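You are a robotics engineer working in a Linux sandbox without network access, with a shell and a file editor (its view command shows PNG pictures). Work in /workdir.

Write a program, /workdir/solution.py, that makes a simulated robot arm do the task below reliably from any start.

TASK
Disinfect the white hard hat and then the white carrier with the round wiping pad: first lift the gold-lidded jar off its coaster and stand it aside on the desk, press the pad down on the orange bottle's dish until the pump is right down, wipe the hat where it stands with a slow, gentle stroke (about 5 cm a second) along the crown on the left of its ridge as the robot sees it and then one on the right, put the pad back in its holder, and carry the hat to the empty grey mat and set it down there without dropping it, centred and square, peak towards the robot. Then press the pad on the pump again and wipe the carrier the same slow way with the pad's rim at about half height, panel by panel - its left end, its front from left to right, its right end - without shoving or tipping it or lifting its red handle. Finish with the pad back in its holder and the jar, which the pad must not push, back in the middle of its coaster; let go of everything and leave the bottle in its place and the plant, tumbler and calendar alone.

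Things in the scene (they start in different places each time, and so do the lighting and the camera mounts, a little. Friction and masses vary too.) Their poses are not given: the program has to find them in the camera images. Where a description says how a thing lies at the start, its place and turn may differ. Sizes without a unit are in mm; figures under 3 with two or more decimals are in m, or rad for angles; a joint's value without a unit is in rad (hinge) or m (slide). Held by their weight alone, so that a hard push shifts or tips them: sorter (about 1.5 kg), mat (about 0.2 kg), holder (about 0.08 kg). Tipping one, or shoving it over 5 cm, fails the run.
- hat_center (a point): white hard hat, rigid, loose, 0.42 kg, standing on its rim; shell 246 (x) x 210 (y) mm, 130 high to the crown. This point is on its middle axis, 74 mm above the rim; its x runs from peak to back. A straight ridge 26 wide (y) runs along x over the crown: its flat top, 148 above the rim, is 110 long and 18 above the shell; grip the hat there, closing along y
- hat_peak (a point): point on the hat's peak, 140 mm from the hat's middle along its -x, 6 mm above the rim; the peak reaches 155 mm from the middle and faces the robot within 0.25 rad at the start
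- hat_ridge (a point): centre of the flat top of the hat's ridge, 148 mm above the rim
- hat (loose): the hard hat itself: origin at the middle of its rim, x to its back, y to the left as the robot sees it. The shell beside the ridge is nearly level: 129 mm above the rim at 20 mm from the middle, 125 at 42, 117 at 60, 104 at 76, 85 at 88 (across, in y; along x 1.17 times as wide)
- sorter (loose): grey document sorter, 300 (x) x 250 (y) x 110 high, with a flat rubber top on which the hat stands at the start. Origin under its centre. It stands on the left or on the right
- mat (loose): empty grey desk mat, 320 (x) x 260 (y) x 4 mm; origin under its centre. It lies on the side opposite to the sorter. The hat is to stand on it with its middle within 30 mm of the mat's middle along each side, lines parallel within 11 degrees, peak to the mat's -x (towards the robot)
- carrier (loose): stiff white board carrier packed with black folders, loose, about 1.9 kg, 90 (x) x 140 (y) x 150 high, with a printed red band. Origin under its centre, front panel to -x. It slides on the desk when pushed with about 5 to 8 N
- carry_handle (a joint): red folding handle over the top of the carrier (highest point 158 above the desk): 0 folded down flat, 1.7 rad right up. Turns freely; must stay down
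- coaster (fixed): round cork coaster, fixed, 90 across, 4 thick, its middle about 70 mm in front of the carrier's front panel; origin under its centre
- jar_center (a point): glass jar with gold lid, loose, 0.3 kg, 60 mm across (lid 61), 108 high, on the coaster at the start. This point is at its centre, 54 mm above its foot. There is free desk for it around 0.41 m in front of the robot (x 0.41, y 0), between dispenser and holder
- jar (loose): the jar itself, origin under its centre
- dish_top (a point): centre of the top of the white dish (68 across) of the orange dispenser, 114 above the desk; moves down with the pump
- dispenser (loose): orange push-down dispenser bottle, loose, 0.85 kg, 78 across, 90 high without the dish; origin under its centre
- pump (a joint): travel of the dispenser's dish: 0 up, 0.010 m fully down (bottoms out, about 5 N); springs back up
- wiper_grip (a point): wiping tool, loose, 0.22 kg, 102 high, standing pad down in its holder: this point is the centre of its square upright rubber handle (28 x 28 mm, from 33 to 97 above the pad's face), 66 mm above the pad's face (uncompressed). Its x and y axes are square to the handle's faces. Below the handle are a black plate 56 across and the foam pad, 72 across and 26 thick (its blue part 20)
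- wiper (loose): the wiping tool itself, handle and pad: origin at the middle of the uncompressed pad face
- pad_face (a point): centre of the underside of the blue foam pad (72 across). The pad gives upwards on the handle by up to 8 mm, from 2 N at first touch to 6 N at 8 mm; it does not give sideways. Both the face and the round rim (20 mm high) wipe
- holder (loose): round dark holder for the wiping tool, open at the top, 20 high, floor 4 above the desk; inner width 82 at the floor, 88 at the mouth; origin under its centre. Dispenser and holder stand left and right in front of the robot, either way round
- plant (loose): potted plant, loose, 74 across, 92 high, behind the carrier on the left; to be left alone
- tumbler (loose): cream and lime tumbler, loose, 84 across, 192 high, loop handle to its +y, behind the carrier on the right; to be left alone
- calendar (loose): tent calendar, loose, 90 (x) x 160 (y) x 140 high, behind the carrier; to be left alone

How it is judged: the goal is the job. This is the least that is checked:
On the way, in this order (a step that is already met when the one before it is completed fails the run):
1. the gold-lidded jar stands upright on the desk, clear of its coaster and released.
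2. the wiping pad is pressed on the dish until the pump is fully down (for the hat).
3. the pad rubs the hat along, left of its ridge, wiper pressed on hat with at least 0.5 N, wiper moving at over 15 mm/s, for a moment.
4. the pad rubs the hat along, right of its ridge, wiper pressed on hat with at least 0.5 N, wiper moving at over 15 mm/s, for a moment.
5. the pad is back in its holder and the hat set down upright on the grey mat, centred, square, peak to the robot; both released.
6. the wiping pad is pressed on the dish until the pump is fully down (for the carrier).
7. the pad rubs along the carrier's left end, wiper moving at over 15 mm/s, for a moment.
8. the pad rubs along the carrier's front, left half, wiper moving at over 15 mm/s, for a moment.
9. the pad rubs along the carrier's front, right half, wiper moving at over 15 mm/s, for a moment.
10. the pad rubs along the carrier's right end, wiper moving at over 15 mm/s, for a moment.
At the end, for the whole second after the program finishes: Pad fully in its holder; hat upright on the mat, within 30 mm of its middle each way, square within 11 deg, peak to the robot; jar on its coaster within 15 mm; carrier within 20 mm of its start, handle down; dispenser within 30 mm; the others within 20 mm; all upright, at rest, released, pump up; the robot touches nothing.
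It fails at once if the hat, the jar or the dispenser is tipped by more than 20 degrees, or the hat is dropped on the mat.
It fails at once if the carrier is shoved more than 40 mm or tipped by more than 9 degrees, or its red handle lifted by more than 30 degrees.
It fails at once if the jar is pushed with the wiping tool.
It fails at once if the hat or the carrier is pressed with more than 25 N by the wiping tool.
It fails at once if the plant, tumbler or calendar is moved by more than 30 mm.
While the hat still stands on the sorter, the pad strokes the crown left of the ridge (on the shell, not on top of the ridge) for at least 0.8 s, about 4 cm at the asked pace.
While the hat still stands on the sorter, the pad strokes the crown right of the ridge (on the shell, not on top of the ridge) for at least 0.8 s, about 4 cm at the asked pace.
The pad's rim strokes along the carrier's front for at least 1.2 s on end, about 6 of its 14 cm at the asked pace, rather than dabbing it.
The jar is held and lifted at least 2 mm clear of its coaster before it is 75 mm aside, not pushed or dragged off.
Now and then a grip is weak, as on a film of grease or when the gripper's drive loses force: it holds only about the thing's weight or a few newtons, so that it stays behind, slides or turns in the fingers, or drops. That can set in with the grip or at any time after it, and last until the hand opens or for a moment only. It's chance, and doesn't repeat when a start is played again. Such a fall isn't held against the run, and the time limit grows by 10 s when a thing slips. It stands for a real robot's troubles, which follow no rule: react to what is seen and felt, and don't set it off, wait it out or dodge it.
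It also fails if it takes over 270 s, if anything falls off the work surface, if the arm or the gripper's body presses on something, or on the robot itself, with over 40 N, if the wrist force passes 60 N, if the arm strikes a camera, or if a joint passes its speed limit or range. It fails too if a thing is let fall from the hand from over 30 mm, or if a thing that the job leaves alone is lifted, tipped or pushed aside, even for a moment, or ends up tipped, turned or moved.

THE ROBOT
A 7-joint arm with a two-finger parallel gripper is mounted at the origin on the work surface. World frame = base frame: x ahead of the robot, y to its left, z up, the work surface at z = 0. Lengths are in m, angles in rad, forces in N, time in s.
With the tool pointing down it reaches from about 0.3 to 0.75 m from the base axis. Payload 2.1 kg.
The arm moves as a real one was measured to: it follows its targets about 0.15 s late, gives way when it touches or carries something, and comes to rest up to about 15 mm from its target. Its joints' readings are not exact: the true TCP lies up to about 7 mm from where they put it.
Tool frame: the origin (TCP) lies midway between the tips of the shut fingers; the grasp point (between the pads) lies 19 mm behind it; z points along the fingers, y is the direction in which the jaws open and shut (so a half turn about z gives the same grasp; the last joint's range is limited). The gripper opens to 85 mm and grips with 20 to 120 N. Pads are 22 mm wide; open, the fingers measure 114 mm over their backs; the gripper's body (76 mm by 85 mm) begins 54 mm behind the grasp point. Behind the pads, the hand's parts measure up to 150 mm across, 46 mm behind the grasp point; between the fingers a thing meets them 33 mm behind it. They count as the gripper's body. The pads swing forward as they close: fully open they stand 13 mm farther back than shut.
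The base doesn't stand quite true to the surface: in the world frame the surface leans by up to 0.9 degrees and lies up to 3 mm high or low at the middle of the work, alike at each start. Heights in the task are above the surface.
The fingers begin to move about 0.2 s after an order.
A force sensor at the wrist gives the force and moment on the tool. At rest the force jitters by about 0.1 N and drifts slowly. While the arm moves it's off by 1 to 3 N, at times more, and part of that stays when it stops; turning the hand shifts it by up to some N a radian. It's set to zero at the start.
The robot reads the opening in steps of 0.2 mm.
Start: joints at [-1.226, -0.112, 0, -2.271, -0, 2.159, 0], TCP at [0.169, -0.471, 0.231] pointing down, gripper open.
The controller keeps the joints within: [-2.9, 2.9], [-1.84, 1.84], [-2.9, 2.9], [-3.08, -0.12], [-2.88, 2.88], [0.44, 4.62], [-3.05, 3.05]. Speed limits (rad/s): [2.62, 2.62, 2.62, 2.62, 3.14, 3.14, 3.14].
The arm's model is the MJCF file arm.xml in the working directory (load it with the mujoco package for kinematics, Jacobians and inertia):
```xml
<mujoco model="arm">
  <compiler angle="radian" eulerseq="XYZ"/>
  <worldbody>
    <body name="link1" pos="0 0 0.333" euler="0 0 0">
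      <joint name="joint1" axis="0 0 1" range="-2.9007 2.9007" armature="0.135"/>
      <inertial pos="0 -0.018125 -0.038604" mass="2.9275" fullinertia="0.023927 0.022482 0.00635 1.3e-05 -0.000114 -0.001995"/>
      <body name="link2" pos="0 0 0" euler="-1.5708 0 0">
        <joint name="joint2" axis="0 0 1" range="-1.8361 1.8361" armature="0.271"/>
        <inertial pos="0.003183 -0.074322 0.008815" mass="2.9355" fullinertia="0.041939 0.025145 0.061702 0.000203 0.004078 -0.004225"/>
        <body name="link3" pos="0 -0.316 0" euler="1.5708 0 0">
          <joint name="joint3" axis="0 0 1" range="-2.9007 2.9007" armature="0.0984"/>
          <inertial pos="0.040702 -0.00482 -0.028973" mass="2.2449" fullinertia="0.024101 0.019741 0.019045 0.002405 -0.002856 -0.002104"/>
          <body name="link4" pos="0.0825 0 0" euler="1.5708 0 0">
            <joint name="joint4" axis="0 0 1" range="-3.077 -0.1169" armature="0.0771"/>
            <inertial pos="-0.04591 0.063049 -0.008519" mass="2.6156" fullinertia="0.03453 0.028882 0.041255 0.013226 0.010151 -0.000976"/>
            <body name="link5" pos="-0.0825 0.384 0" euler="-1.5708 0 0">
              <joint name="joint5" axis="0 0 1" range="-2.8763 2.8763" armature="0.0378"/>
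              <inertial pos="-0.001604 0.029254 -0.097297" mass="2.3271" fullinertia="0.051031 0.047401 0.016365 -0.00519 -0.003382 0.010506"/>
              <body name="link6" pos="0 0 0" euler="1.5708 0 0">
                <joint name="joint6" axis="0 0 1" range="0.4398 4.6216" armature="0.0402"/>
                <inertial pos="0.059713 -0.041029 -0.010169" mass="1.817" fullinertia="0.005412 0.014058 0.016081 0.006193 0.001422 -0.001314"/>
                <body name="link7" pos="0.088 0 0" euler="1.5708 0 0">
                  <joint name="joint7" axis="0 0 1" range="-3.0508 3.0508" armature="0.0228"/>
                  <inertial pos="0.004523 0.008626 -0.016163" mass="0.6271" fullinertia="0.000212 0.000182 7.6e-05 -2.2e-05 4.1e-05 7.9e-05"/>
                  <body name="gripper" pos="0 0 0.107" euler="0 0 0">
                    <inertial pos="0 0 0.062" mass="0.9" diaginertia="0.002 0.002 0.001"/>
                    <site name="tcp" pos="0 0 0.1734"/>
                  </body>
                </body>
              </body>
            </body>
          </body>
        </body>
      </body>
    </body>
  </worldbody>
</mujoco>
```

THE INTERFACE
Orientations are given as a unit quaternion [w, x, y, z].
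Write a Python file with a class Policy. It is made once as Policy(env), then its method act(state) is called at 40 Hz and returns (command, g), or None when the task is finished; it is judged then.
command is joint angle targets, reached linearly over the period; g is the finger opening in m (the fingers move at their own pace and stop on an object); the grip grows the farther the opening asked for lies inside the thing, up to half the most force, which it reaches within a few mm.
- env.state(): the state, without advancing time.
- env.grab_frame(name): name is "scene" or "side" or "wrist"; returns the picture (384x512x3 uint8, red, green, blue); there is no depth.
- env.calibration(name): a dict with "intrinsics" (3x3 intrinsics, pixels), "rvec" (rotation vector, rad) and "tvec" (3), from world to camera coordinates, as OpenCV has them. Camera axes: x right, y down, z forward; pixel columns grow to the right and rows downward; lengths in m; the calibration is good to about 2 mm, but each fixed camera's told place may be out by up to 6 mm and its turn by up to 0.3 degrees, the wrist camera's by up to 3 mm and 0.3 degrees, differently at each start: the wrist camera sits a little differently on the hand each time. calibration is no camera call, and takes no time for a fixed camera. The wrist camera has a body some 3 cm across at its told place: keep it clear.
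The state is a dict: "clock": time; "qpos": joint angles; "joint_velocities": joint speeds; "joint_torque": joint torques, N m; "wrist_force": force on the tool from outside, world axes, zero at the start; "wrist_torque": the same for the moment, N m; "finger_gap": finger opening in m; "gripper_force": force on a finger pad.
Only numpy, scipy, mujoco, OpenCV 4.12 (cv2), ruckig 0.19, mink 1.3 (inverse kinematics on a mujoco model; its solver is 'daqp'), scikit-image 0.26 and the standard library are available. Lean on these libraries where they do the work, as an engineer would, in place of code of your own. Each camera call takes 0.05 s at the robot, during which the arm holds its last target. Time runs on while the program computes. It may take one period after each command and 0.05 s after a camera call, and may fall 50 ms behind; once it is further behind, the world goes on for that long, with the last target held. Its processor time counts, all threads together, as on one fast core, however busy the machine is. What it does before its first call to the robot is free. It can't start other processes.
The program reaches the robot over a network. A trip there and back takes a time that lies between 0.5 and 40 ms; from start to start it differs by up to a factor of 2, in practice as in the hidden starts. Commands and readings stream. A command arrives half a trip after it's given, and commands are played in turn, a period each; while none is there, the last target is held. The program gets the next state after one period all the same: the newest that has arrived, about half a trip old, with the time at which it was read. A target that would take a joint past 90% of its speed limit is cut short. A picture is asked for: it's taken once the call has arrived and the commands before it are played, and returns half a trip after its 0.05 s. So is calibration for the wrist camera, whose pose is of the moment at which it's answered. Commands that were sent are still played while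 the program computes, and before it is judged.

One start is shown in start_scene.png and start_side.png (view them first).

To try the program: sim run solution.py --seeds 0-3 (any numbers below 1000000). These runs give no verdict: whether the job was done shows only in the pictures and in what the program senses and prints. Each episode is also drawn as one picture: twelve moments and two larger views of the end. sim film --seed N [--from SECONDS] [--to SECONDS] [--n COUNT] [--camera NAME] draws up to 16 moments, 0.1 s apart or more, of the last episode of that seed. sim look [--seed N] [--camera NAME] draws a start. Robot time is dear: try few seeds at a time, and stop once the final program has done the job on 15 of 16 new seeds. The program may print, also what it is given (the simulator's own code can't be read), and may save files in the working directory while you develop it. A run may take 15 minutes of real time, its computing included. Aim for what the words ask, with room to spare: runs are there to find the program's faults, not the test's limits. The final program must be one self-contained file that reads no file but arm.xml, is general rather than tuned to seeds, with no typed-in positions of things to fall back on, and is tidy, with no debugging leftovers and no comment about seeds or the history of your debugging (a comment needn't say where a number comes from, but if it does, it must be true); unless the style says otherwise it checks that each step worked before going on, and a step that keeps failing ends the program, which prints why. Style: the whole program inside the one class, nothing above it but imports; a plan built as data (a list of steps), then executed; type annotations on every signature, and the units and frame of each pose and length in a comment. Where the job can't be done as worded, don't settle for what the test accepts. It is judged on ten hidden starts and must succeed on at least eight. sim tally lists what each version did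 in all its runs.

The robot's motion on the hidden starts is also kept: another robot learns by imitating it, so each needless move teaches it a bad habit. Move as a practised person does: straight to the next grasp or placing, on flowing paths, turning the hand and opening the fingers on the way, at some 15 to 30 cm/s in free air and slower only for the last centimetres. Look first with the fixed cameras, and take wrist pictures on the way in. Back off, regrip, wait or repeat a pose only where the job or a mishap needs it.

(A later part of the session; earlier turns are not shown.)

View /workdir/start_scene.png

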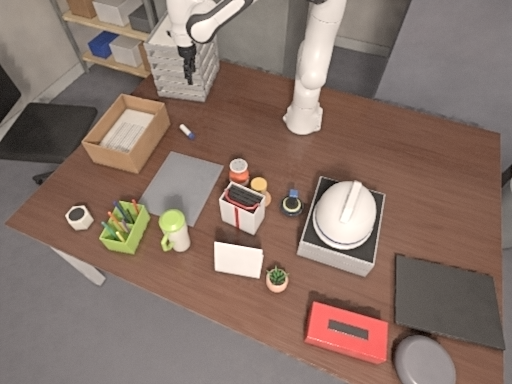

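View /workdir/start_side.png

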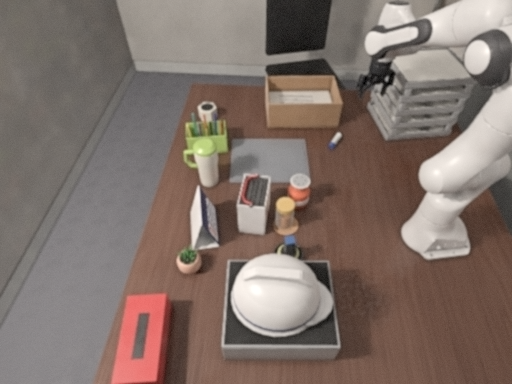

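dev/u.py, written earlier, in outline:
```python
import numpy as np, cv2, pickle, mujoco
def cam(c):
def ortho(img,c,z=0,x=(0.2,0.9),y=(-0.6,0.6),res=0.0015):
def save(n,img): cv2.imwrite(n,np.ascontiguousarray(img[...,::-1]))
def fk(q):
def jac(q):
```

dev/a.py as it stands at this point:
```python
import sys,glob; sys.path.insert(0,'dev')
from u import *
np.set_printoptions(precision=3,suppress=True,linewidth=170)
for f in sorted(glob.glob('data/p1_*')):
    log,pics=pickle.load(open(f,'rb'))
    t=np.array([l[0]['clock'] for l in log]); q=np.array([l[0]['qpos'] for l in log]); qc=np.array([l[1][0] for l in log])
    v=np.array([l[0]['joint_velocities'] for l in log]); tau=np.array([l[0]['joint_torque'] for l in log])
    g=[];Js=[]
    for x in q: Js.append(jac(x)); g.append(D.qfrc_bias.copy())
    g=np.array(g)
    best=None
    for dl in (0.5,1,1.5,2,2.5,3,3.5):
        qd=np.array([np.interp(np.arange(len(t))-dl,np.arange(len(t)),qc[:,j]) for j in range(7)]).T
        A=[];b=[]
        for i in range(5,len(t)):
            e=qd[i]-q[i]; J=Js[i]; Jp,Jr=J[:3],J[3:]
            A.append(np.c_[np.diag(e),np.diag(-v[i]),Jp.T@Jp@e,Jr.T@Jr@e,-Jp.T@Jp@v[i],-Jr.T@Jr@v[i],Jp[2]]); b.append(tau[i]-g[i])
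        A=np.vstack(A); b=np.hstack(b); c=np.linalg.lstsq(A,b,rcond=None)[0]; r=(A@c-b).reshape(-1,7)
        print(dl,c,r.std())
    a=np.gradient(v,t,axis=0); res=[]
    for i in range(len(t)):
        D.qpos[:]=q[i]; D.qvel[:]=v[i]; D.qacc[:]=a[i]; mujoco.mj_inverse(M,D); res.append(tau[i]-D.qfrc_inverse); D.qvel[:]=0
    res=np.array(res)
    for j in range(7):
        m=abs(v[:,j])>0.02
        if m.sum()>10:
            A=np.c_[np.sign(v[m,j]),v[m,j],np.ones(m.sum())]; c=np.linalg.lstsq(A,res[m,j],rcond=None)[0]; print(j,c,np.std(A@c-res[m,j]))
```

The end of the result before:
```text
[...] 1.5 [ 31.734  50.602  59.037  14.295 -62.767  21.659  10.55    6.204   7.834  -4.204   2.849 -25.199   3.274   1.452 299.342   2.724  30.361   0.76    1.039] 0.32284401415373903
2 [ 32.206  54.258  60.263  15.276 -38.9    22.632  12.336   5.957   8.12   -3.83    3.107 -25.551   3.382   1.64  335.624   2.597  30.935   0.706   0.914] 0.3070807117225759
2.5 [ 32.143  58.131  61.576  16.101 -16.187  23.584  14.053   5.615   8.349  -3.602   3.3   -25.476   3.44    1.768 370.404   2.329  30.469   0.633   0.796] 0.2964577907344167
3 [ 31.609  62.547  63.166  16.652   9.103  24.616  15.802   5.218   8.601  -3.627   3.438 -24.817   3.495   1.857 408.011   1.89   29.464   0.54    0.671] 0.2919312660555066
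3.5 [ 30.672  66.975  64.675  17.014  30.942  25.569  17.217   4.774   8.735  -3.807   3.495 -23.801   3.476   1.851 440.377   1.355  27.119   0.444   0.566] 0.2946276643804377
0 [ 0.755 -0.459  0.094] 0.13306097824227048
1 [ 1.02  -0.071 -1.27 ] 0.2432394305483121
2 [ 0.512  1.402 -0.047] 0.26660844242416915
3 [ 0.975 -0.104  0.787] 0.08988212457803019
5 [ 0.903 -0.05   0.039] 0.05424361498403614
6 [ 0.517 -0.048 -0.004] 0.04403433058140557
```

```bash
cd /workdir; cat > dev/a.py <<'E'
import sys,glob; sys.path.insert(0,'dev')
from u import *
np.set_printoptions(precision=3,suppress=True,linewidth=170)
for f in sorted(glob.glob('data/p1_*'))[:1]:
    log,pics=pickle.load(open(f,'rb'))
    t=np.array([l[0]['clock'] for l in log]); q=np.array([l[0]['qpos'] for l in log]); qc=np.array([l[1][0] for l in log])
    v=np.array([l[0]['joint_velocities'] for l in log]); tau=np.array([l[0]['joint_torque'] for l in log])
    g=[];Js=[]
    for x,vv in zip(q,v): D.qvel[:]=vv; Js.append(jac(x)); g.append(D.qfrc_bias.copy())
    g=np.array(g)
    for off in (0,-0.066,-0.12,-0.1734):
      for dl in (1.5,2,2.5,3,3.5):
        qd=np.array([np.interp(np.arange(len(t))-dl,np.arange(len(t)),qc[:,j]) for j in range(7)]).T
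        A=[];b=[]
        for i in range(5,len(t)):
            e=qd[i]-q[i]; J=Js[i]; Jp,Jr=J[:3],J[3:]
            z=fk(q[i])[1][:,2]*off; Jz=Jp[2]; Jp=Jp+np.cross(Jr.T,z).T
            A.append(np.c_[np.diag(e),np.diag(-v[i]),Jp.T@Jp@e,Jr.T@Jr@e,-Jp.T@Jp@v[i],-Jr.T@Jr@v[i],Jz,np.eye(7)]); b.append(tau[i]-g[i])
        A=np.vstack(A); b=np.hstack(b); c=np.linalg.lstsq(A,b,rcond=None)[0]; r=(A@c-b).reshape(-1,7)
        print(off,dl,r.std().round(3),c[:7],c[7:14],c[14:19])
E
python dev/a.py
```

```text
0 1.5 0.317 [   31.586    49.933    59.442    13.403 -1105.535    21.424    10.202] [  6.172   7.809  -5.943   2.536 -17.736   3.343   1.397] [315.562   3.363  32.396   0.878   2.869]
0 2 0.305 [   32.917    53.142    60.154    14.169 -1115.719    22.301    11.96 ] [  6.033   8.012  -5.728   2.754 -18.332   3.451   1.591] [353.384   3.444  33.      0.849   3.092]
0 2.5 0.297 [   33.621    56.559    60.987    14.77  -1111.892    23.156    13.662] [  5.768   8.167  -5.633   2.909 -18.704   3.512   1.728] [389.786   3.387  32.529   0.796   3.307]
0 3 0.296 [   33.832    60.491    62.095    15.067 -1080.91     24.085    15.401] [  5.427   8.35   -5.792   3.011 -18.861   3.571   1.827] [429.133   3.174  31.49    0.721   3.539]
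0 3.5 0.303 [   33.391    64.501    63.218    15.177 -1035.365    24.965    16.804] [  4.998   8.437  -6.069   3.04  -18.695   3.56    1.83 ] [462.967   2.823  29.038   0.632   3.76 ]
-0.066 1.5 0.279 [  29.986   43.496   57.737   14.822 -670.101   22.834    8.642] [  5.921   7.214  -2.602   3.111 -11.238   3.222   1.138] [352.784   5.706  36.361   1.322   2.157]
-0.066 2 0.255 [  31.762   45.727   57.837   15.558 -709.152   23.763   10.036] [  5.849   7.392  -2.206   3.337 -12.012   3.309   1.298] [400.803   6.381  37.663   1.367   2.31 ]
-0.066 2.5 0.235 [  33.036   48.198   58.04    16.054 -737.376   24.668   11.369] [  5.657   7.554  -1.912   3.488 -12.63    3.352   1.409] [448.971   6.925  37.813   1.374   2.455]
-0.066 3 0.22 [  34.026   51.107   58.431   16.135 -747.937   25.665   12.685] [  5.398   7.768  -1.85    3.578 -13.126   3.404   1.485] [504.027   7.389  37.488   1.354   2.608]
-0.066 3.5 0.215 [  34.373   54.349   58.929   15.926 -740.416   26.641   13.713] [  5.034   7.945  -1.913   3.582 -13.308   3.392   1.481] [554.058   7.607  35.421   1.287   2.752]
-0.12 1.5 0.261 [  29.492   37.157   56.157   17.45  -190.56    22.909    7.623] [ 5.804  6.611 -0.684  3.746 -4.726  2.885  0.97 ] [371.914   7.23   38.36    1.61    1.616]
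-0.12 2 0.229 [  31.587   38.232   55.744   18.41  -243.256   23.737    8.739] [ 5.77   6.736 -0.14   3.999 -5.554  2.922  1.101] [426.334   8.353  40.131   1.714   1.702]
-0.12 2.5 0.198 [  33.279   39.48    55.381   19.078 -289.018   24.535    9.772] [ 5.62   6.866  0.32   4.163 -6.295  2.92   1.188] [482.365   9.38   40.753   1.773   1.777]
-0.12 3 0.168 [  34.857   40.912   55.066   19.289 -326.439   25.418   10.718] [ 5.408  7.056  0.582  4.261 -7.002  2.927  1.239] [548.713  10.431  41.031   1.808   1.846]
-0.12 3.5 0.148 [  35.838   42.804   54.878   19.099 -346.455   26.312   11.389] [ 5.083  7.263  0.719  4.254 -7.443  2.885  1.22 ] [611.163  11.191  39.399   1.776   1.904]
-0.1734 1.5 0.259 [ 29.68   30.326  54.492  21.172 351.656  21.853   7.013] [5.755 5.928 0.281 4.453 2.235 2.353 0.87 ] [379.503   8.138  39.168   1.78    1.195]
-0.1734 2 0.224 [ 32.014  30.04   53.653  22.583 295.613  22.4     7.929] [5.74  5.975 0.941 4.747 1.44  2.31  0.979] [437.597   9.577  41.232   1.927   1.224]
-0.1734 2.5 0.19 [ 34.02   29.784  52.794  23.682 242.742  22.897   8.736] [5.612 6.043 1.534 4.937 0.665 2.233 1.046] [498.482  10.964  42.182   2.029   1.238]
-0.1734 3 0.151 [ 36.055  29.301  51.825  24.365 189.876  23.425   9.385] [ 5.427  6.164  1.966  5.06  -0.159  2.158  1.073] [572.374  12.479  42.921   2.113   1.228]
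-0.1734 3.5 0.118 [ 37.555  29.292  50.955  24.55  151.282  23.987   9.753] [ 5.122  6.349  2.269  5.052 -0.79   2.049  1.038] [643.624  13.698  41.682   2.116   1.203]
```

```bash
cd /workdir; sed -i 's/for off in .*/for off in (-0.1734,):/; s/for dl in (1.5.*/for dl in (3.5,4,4.25,4.5,5):/' dev/a.py; python dev/a.py
cat > dev/b.py <<'E'
import sys,glob; sys.path.insert(0,'dev')
from u import *
A=pickle.load(open('data/p1_379f74.pkl','rb'))[1]; B=pickle.load(open('data/p1_39e9e6.pkl','rb'))[1]
def z(im,x,y,w,s=600): return cv2.resize(im[y:y+w,x:x+w],(s,s),interpolation=cv2.INTER_CUBIC)
r1=[z(A[12][1],130,70,290),z(B[13][1],60,20,270),z(A[8][1],312,120,200)]
r2=[z(A[3][1],80,70,130),z(A[3][1],200,110,220),z(B[9][1],20,170,160)]
r3=[z(A[0][1],200,140,190),z(A[1][1],180,170,200),z(B[0][1],100,100,220)]
save('pics/z.png',np.vstack([np.hstack(r) for r in (r1,r2,r3)]))
E
python dev/b.py
```

View /workdir/pics/z.png

```text
-0.1734 3.5 0.118 [ 37.555  29.292  50.955  24.55  151.282  23.987   9.753] [ 5.122  6.349  2.269  5.052 -0.79   2.049  1.038] [643.624  13.698  41.682   2.116   1.203]
-0.1734 4 0.097 [ 38.794  29.486  50.138  24.058 124.197  24.68    9.785] [ 4.741  6.634  2.228  4.955 -1.315  1.944  0.951] [724.756  14.831  39.482   2.076   1.154]
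-0.1734 4.25 0.096 [ 39.159  29.958  49.789  23.693 119.452  25.024   9.717] [ 4.515  6.782  2.202  4.859 -1.432  1.867  0.892] [758.127  15.181  37.198   2.019   1.138]
-0.1734 4.5 0.103 [ 39.435  30.528  49.468  23.17  118.544  25.396   9.578] [ 4.273  6.947  2.08   4.744 -1.505  1.789  0.825] [792.337  15.485  34.577   1.952   1.123]
-0.1734 5 0.138 [ 39.625  32.027  48.954  21.636 130.717  26.223   9.086] [ 3.744  7.315  1.462  4.46  -1.488  1.619  0.672] [861.385  15.924  28.19    1.788   1.106]
```

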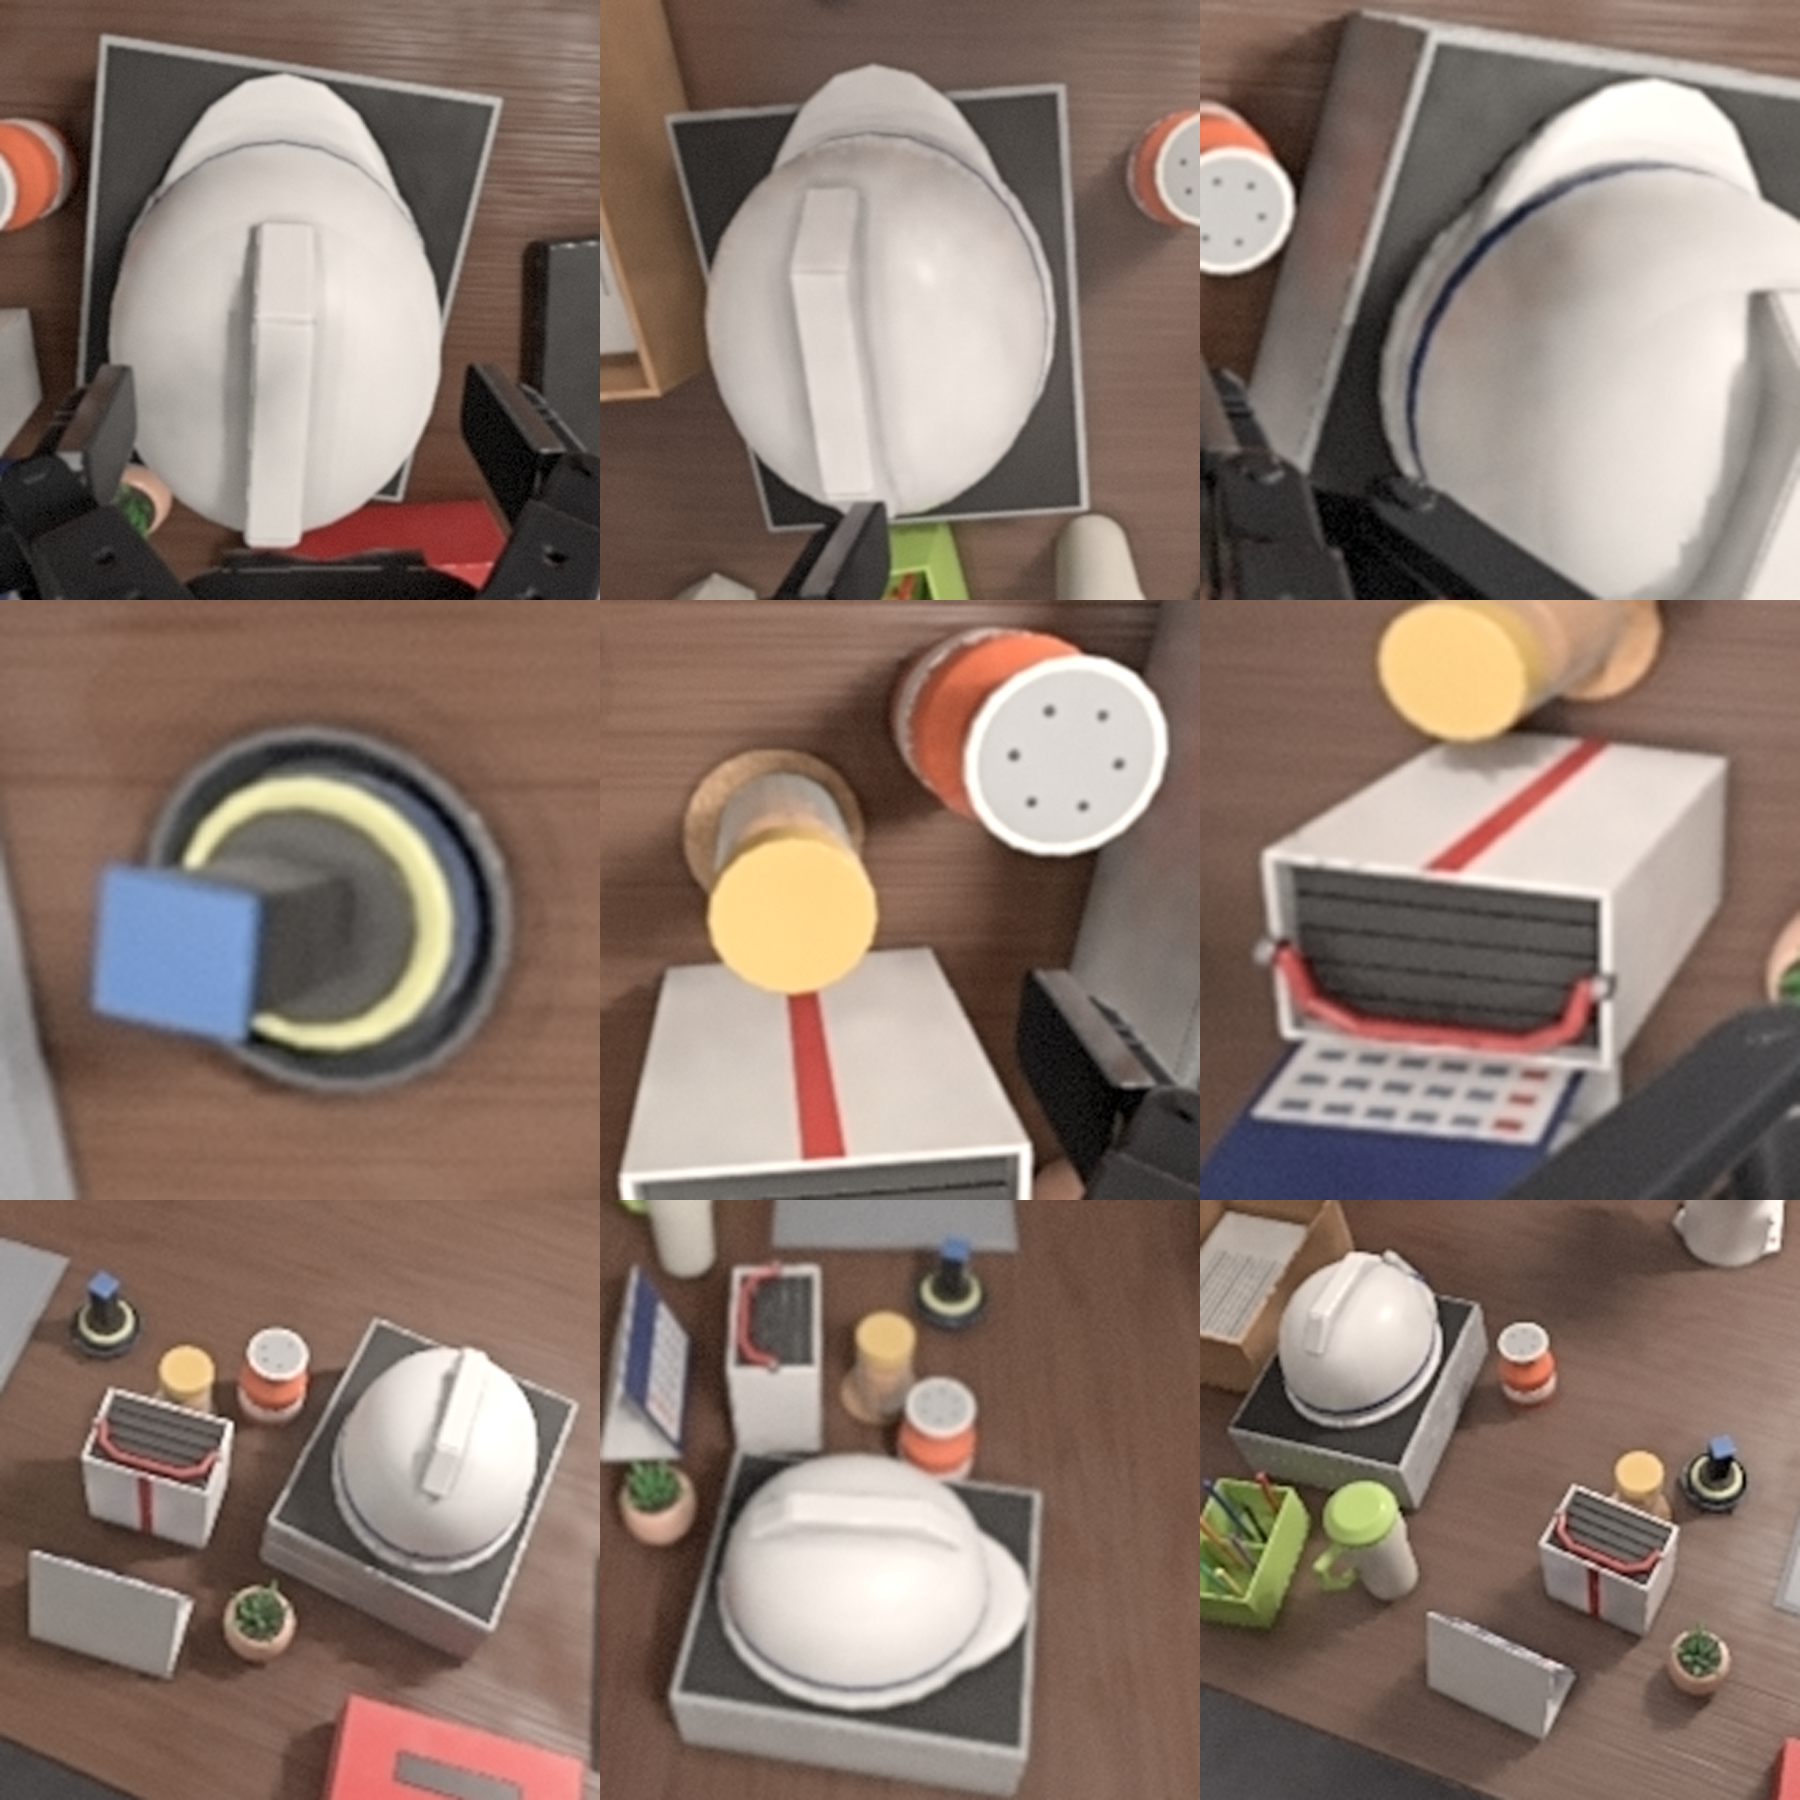

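```bash
cd /workdir; cat > dev/vis.py <<'E'
import itertools
from typing import Any, NamedTuple
import cv2, numpy as np
from scipy.spatial.transform import Rotation

class Vis:
    class View(NamedTuple):
        cues: dict
        P: np.ndarray
        eye: np.ndarray
        blind: np.ndarray | None

    HAT_PROFILE = ((0.0, 0.130), (0.020, 0.129), (0.042, 0.125), (0.060, 0.117), (0.076, 0.104),
                   (0.088, 0.085), (0.096, 0.060), (0.099, 0.030), (0.105, 0.003))
    def __init__(self):
        self.shapes = self.make_shapes()

    @staticmethod
    def ring(rx, ry, z, x=0.0):
        a = np.linspace(0, 2 * np.pi, 32, endpoint=False)
        return np.c_[x + rx * np.cos(a), ry * np.sin(a), np.full(32, z)]

    @staticmethod
    def box(hx, hy, z0, z1, x=0.0):
        return np.array(list(itertools.product((x - hx, x + hx), (-hy, hy), (z0, z1))))

    def make_shapes(self):
        ring, box = self.ring, self.box
        drum = lambda r, z0, z1: np.r_[ring(r, r, z0), ring(r, r, z1)]
        shell = np.vstack([ring(1.17 * r, r, z) for r, z in self.HAT_PROFILE])
        ridge = np.r_[box(0.055, 0.013, 0.130, 0.148), box(0.088, 0.013, 0.110, 0.120)]
        return {
            'jar': [('gold', drum(0.0305, 0.094, 0.108))],
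            'wiper': [('blue', box(0.015, 0.015, 0.097, 0.102))],
            'dispenser': [('white', drum(0.034, 0.108, 0.114))],
            'carrier': [('white', box(0.045, 0.070, 0.0, 0.150)), ('dark', box(0.042, 0.066, 0.149, 0.150))],
            'mat': [('grey', box(0.160, 0.130, 0.0, 0.004))],
            'sorter': [('dark', box(0.145, 0.120, 0.109, 0.110)), ('grey', box(0.150, 0.125, 0.0, 0.110))],
            'hat': [('white', shell), ('white', ring(0.075, 0.072, 0.006, -0.080)), ('white', ridge)],
        }

    def make_view(self, image, calibration, blind=None):
        R = cv2.Rodrigues(np.asarray(calibration['rvec'], float))[0]
        t = np.asarray(calibration['tvec'], float)
        return self.view_from(image, np.asarray(calibration['intrinsics']), R, t, blind)

    def view_from(self, image, K, R, t, blind=None):
        level = float(np.median(image[::8, ::8].max(axis=2))) + 5.0
        r, g, b = cv2.split(cv2.GaussianBlur(image.astype(np.float32) / level, (0, 0), 0.7))
        total = r + g + b + 0.3
        cues = {
            'white': np.sqrt(b), 'dark': -np.sqrt(b),
            'grey': 3 * np.minimum((b - r) / total, 0.02),
            'blue': 3 * np.maximum(np.minimum(b - r, 2 * (g - r)) / total, 0),
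            'gold': 3 * np.clip(np.minimum(g - b, 3 * (r - g)), 0, None) / total * np.minimum(r, 1.3),
            'orange': 3 * np.clip(np.minimum(r - g, 4 * (g - b)) / total - 0.15, 0, None),
        }
        return self.View(cues, K @ np.c_[R, t], -R.T @ t, blind)

    @staticmethod
    def project(view, points):
        h = points @ view.P[:, :3].T + view.P[:, 3]
        return h[..., :2] / np.maximum(h[..., 2:], 0.01)

    @staticmethod
    def sample(image, uv):
        flat = uv.reshape(-1, uv.shape[-2], 2).astype(np.float32)
        return cv2.remap(image, flat, None, cv2.INTER_LINEAR, borderMode=cv2.BORDER_REPLICATE).reshape(uv.shape[:-1])

    @staticmethod
    def place(pose, points):
        c, s = np.cos(pose[3]), np.sin(pose[3])
        return points @ np.array([[c, s, 0], [-s, c, 0], [0, 0, 1]]) + pose[:3]

    def outline(self, name, pose, view, count=48):
        parts = []
        for cue, corners in self.shapes[name]:
            uv = self.project(view, self.place(pose, corners)).astype(np.float32)
            hull = cv2.convexHull(uv, returnPoints=False)[:, 0]
            parts.append((cue, corners[hull], uv[hull]))
        result = []
        for cue, corners, uv in parts:
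            step = np.roll(uv, -1, 0) - uv
            length = np.linalg.norm(step, axis=1) + 1e-6
            at = np.interp((np.arange(count) + 0.5) / count * length.sum(), np.r_[0, np.cumsum(length)], np.arange(len(uv) + 1))
            i = at.astype(int)
            points = corners[i] + (at - i)[:, None] * (np.roll(corners, -1, 0) - corners)[i]
            normals = (step / length[:, None])[i][:, ::-1] * (1, -1)
            px = self.project(view, self.place(pose, points))
            keep = np.all((px > 4) & (px < (507, 379)), axis=1)
            if view.blind is not None:
                keep &= self.sample(view.blind, px) == 0
            for other_cue, _, other in parts:
                if other is not uv and other_cue == cue:
                    keep &= np.array([cv2.pointPolygonTest(other, tuple(p), False) < 0 for p in px])
            if keep.any():
                result.append((cue, points[keep], normals[keep]))
        return result

    def spot(self, views, cue, z, size, centre, reach):
        cell = 0.004
        x, y = (np.arange(c - r, c + r, cell) for c, r in zip(centre, reach))
        grid = np.stack([*np.meshgrid(x, y, indexing='ij'), np.full((len(x), len(y)), z)], -1)
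        score = np.mean([self.sample(v.cues[cue], self.project(v, grid)) for v in views], axis=0)
        score = cv2.GaussianBlur(score, (0, 0), size / 3 / cell)
        return grid[np.unravel_index(score.argmax(), score.shape)][:2], float(score.max())

    def search(self, name, views, pose, reach, step, turns):
        offsets = np.array(list(itertools.product(*(np.arange(-r, r + 1e-6, step) for r in reach), [0.0])))
        best, best_score = pose, -np.inf
        for turn in turns:
            trial = pose + (0, 0, 0, turn)
            score = np.zeros(len(offsets))
            for view in views:
                width = max(1.5, 0.7 * step * np.linalg.norm(view.P[0, :3]) / 1.3 / np.linalg.norm(view.eye - pose[:3]))
                for cue, points, normals in self.outline(name, trial, view, 32):
                    px = self.project(view, self.place(trial, points) + offsets[:, None])
                    contrast = self.sample(view.cues[cue], px - width * normals) - self.sample(view.cues[cue], px + width * normals)
                    score += np.clip(contrast, -0.1, 0.25).sum(axis=1)
            if score.max() > best_score:
                best, best_score = trial + np.r_[offsets[score.argmax()], 0], score.max()
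        return best

    def fit(self, name, views, pose, z_spread=0.003, ranges=(6, 4, 3, 2, 2)):
        start, pose = pose, pose.copy()
        prior = np.diag(0.5 / np.array([0.05, 0.05, z_spread, 0.5]))
        for reach in ranges:
            rows, gaps, weights = [], [], []
            ticks = np.arange(-reach - 1, reach + 1.01, 0.5)
            for view in views:
                for cue, points, normals in self.outline(name, pose, view):
                    px = self.project(view, self.place(pose, points))
                    line = self.sample(view.cues[cue], px[:, None] + ticks[:, None] * normals[:, None])
                    fall = np.maximum(line[:, :-4] - line[:, 4:], 0)
                    offset = ticks[2:-2]
                    peak = (fall * np.exp(-0.5 * (offset / reach) ** 2)).argmax(axis=1)
                    near = fall ** 2 * (np.abs(offset - offset[peak, None]) <= 1.5) + 1e-12
                    gaps.append(near @ offset / near.sum(axis=1))
                    weights.append(np.clip(fall.max(axis=1) / 0.1 - 0.25, 0, 1))
                    rows.append(np.stack([((self.project(view, self.place(pose + d, points)) - px) * normals).sum(axis=1) / 1e-4 for d in np.eye(4) * 1e-4], 1))
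            if not rows:
                return start, 0.0
            A, gap, weight = np.vstack(rows), np.hstack(gaps), np.hstack(weights)
            move = np.zeros(4)
            for _ in range(3):
                w = np.sqrt(weight / (1 + ((gap - A @ move) / (0.3 * reach)) ** 2))
                move = np.linalg.lstsq(np.r_[A * w[:, None], prior], np.r_[gap * w, prior @ (start - pose)], rcond=None)[0]
            pose += move
        return pose, float(np.mean((weight > 0.3) & (np.abs(gap - A @ move) < 1.0)))

    def survey(self, views):
        out = {}
        mid, near = (0.5, 0.0), (0.2, 0.27)
        for name, cue, z, size, base in (('jar', 'gold', 0.108, 0.06, 0.004), ('wiper', 'blue', 0.104, 0.03, 0.004), ('dispenser', 'orange', 0.06, 0.07, 0.0)):
            xy, s = self.spot(views, cue, z, size, mid, near)
            pose = self.search(name, views, np.r_[xy, base, 0], (0.02, 0.02), 0.004, (-0.5, 0, 0.5) if name == 'wiper' else (0,))
            out[name] = self.fit(name, views, pose, ranges=(3, 2, 2))
        pose = np.r_[out['jar'][0][:2] + (0.115, 0), 0, 0]
        out['carrier'] = self.fit('carrier', views, self.search('carrier', views, pose, (0.03, 0.06), 0.006, np.linspace(-0.3, 0.3, 7)), ranges=(3, 2, 2))
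        xy, s = self.spot(views, 'white', 0.21, 0.15, (0.52, 0), (0.18, 0.55))
        hat = self.search('hat', views, np.r_[xy, 0.11, 0], (0.06, 0.06), 0.01, np.linspace(-0.3, 0.3, 5))
        out['hat'] = self.fit('hat', views, hat)
        pose = np.r_[out['hat'][0][:2], 0, 0]
        out['sorter'] = self.fit('sorter', views, self.search('sorter', views, pose, (0.048, 0.04), 0.008, np.linspace(-0.2, 0.2, 9)), ranges=(3, 2, 2))
        pose = np.r_[pose[0], -pose[1], 0, 0]
        out['mat'] = self.fit('mat', views, self.search('mat', views, pose, (0.15, 0.15), 0.015, np.linspace(-0.2, 0.2, 5)))
        return out
E
cat >> dev/u.py <<'E'
def overlay(V,img,view,poses,s=3,count=64):
    im=cv2.resize(img,None,fx=s,fy=s,interpolation=cv2.INTER_CUBIC)
    for n,pose in poses.items():
        if n not in V.shapes: continue
        for cue,pts,nr in V.outline(n,pose,view,count):
            for p in V.project(view,V.place(pose,pts)):
                cv2.circle(im,tuple(np.round((p+0.5)*s-0.5).astype(int).tolist()),1,(0,255,0),-1)
    return im
np.set_printoptions(precision=3,suppress=True,linewidth=190)
E
cat > dev/b.py <<'E'
import sys,glob,time; sys.path.insert(0,'dev')
from u import *
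from vis import Vis
cv2.setNumThreads(1)
V=Vis(); ims=[]
for i in range(12):
    d=pickle.load(open(f'data/s{i}.pkl','rb')); t=time.process_time()
    vs=[V.make_view(*d[n]) for n in ('scene','side')]
    o=V.survey(vs); print(i,round(time.process_time()-t,2),' '.join(f'{n[:3]}{p} {q:.2f}' for n,(p,q) in o.items()))
    ims.append(overlay(V,d['scene'][0],vs[0],{n:p for n,(p,q) in o.items()},2)[200:600,200:820])
save('pics/z.png',np.vstack([np.hstack(ims[k:k+3]) for k in range(0,12,3)]))
E
OMP_NUM_THREADS=1 python dev/b.py
```

View /workdir/pics/z.png

```text
0 0.08 jar[0.546 0.008 0.004 0.114] 0.60 wip[ 0.467 -0.125  0.001  0.396] 0.62 dis[ 0.484  0.106  0.005 -0.01 ] 0.84 car[0.659 0.027 0.002 0.068] 0.64 hat[0.56  0.308 0.114 0.008] 0.87 sor[ 0.547  0.303  0.005 -0.1  ] 0.66 mat[ 0.542 -0.349 -0.002  0.045] 0.83
1 0.08 jar[0.566 0.029 0.001 0.162] 0.58 wip[ 0.487  0.122 -0.01   0.133] 0.69 dis[ 0.418 -0.192 -0.003  0.141] 0.92 car[ 0.684  0.037 -0.001 -0.087] 0.70 hat[ 0.518 -0.39   0.104  0.061] 0.88 sor[ 0.532 -0.391 -0.002  0.097] 0.54 mat[ 0.479  0.381  0.003 -0.018] 0.79
2 0.07 jar[ 0.564 -0.017  0.011  0.21 ] 0.51 wip[ 0.48   0.153  0.002 -0.084] 0.61 dis[ 0.488 -0.131  0.005 -0.245] 0.97 car[ 0.675 -0.004  0.005  0.082] 0.56 hat[ 0.539  0.365  0.115 -0.072] 0.72 sor[ 0.532  0.363  0.005 -0.083] 0.53 mat[ 0.539 -0.335  0.005 -0.095] 0.85
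3 0.07 jar[ 0.541 -0.023  0.006 -0.141] 0.57 wip[ 0.475 -0.187 -0.001 -0.521] 0.61 dis[ 0.479  0.086  0.001 -0.023] 0.94 car[ 0.651 -0.027  0.003 -0.055] 0.73 hat[ 0.543 -0.393  0.108  0.02 ] 0.85 sor[ 0.552 -0.389  0.004  0.016] 0.55 mat[ 0.53   0.379  0.004 -0.069] 1.00
4 0.07 jar[ 0.567  0.059  0.007 -0.047] 0.93 wip[ 0.41   0.149  0.003 -0.564] 0.18 dis[ 0.47  -0.163 -0.002 -0.071] 0.59 car[0.668 0.08  0.004 0.098] 0.69 hat[ 0.519  0.379  0.115 -0.067] 0.91 sor[ 0.514  0.373  0.006 -0.086] 0.67 mat[ 0.539 -0.378 -0.003 -0.063] 0.92
5 0.07 jar[ 0.496  0.05   0.    -0.031] 0.60 wip[ 0.419 -0.073 -0.003  0.538] 0.60 dis[0.426 0.152 0.    0.053] 0.94 car[ 0.614  0.044  0.002 -0.037] 0.68 hat[ 0.531 -0.365  0.101 -0.081] 0.89 sor[ 0.518 -0.364 -0.004 -0.035] 0.51 mat[ 0.564  0.348  0.003 -0.085] 0.94
6 0.07 jar[ 0.566 -0.01   0.007  0.001] 0.75 wip[0.444 0.114 0.003 0.173] 0.38 dis[ 0.477 -0.117 -0.004 -0.085] 0.88 car[ 0.687 -0.038 -0.001 -0.123] 0.70 hat[ 0.518  0.31   0.109 -0.168] 0.94 sor[ 0.525  0.318 -0.001 -0.025] 0.55 mat[ 0.528 -0.362 -0.003 -0.033] 0.81
7 0.08 jar[ 0.555 -0.015  0.009 -0.03 ] 0.42 wip[ 0.405 -0.143  0.003 -0.643] 0.62 dis[0.455 0.094 0.008 0.008] 0.96 car[ 0.668 -0.011  0.007  0.102] 0.61 hat[ 0.516 -0.357  0.113 -0.102] 0.97 sor[ 0.512 -0.357  0.004 -0.055] 0.57 mat[0.528 0.378 0.009 0.063] 1.00
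8 0.07 jar[0.499 0.005 0.001 0.171] 0.75 wip[ 0.47  -0.127  0.004 -0.196] 0.25 dis[ 0.409  0.119 -0.003 -0.286] 0.62 car[ 0.618  0.003 -0.005 -0.056] 0.56 hat[ 0.455  0.329  0.11  -0.02 ] 0.59 sor[ 0.456  0.334 -0.001  0.059] 0.38 mat[ 0.502 -0.351  0.005 -0.033] 0.75
9 0.07 jar[ 0.477 -0.003  0.009  0.295] 0.74 wip[ 0.446  0.175  0.001 -0.173] 0.50 dis[ 0.435 -0.151 -0.004 -0.076] 0.72 car[ 0.581 -0.013 -0.003 -0.053] 0.62 hat[ 0.541 -0.352  0.1   -0.108] 0.71 sor[ 0.539 -0.35  -0.005  0.049] 0.45 mat[0.471 0.391 0.005 0.092] 1.00
10 0.07 jar[0.526 0.037 0.004 0.056] 0.46 wip[ 0.427  0.116  0.005 -0.283] 0.36 dis[ 0.457 -0.111 -0.005 -0.076] 1.00 car[ 0.634  0.046 -0.002 -0.091] 0.72 hat[ 0.535  0.359  0.107 -0.038] 0.95 sor[ 0.524  0.354 -0.003 -0.067] 0.65 mat[ 0.504 -0.317 -0.005  0.07 ] 0.92
11 0.07 jar[ 0.49  -0.058  0.009 -0.071] 0.78 wip[ 0.461  0.133 -0.    -0.09 ] 0.32 dis[ 0.378 -0.191  0.006 -0.02 ] 0.95 car[ 0.606 -0.064  0.008  0.028] 0.59 hat[ 0.453  0.361  0.115 -0.021] 0.69 sor[ 0.448  0.363  0.005 -0.092] 0.42 mat[ 0.564 -0.389  0.003 -0.075] 0.83
```

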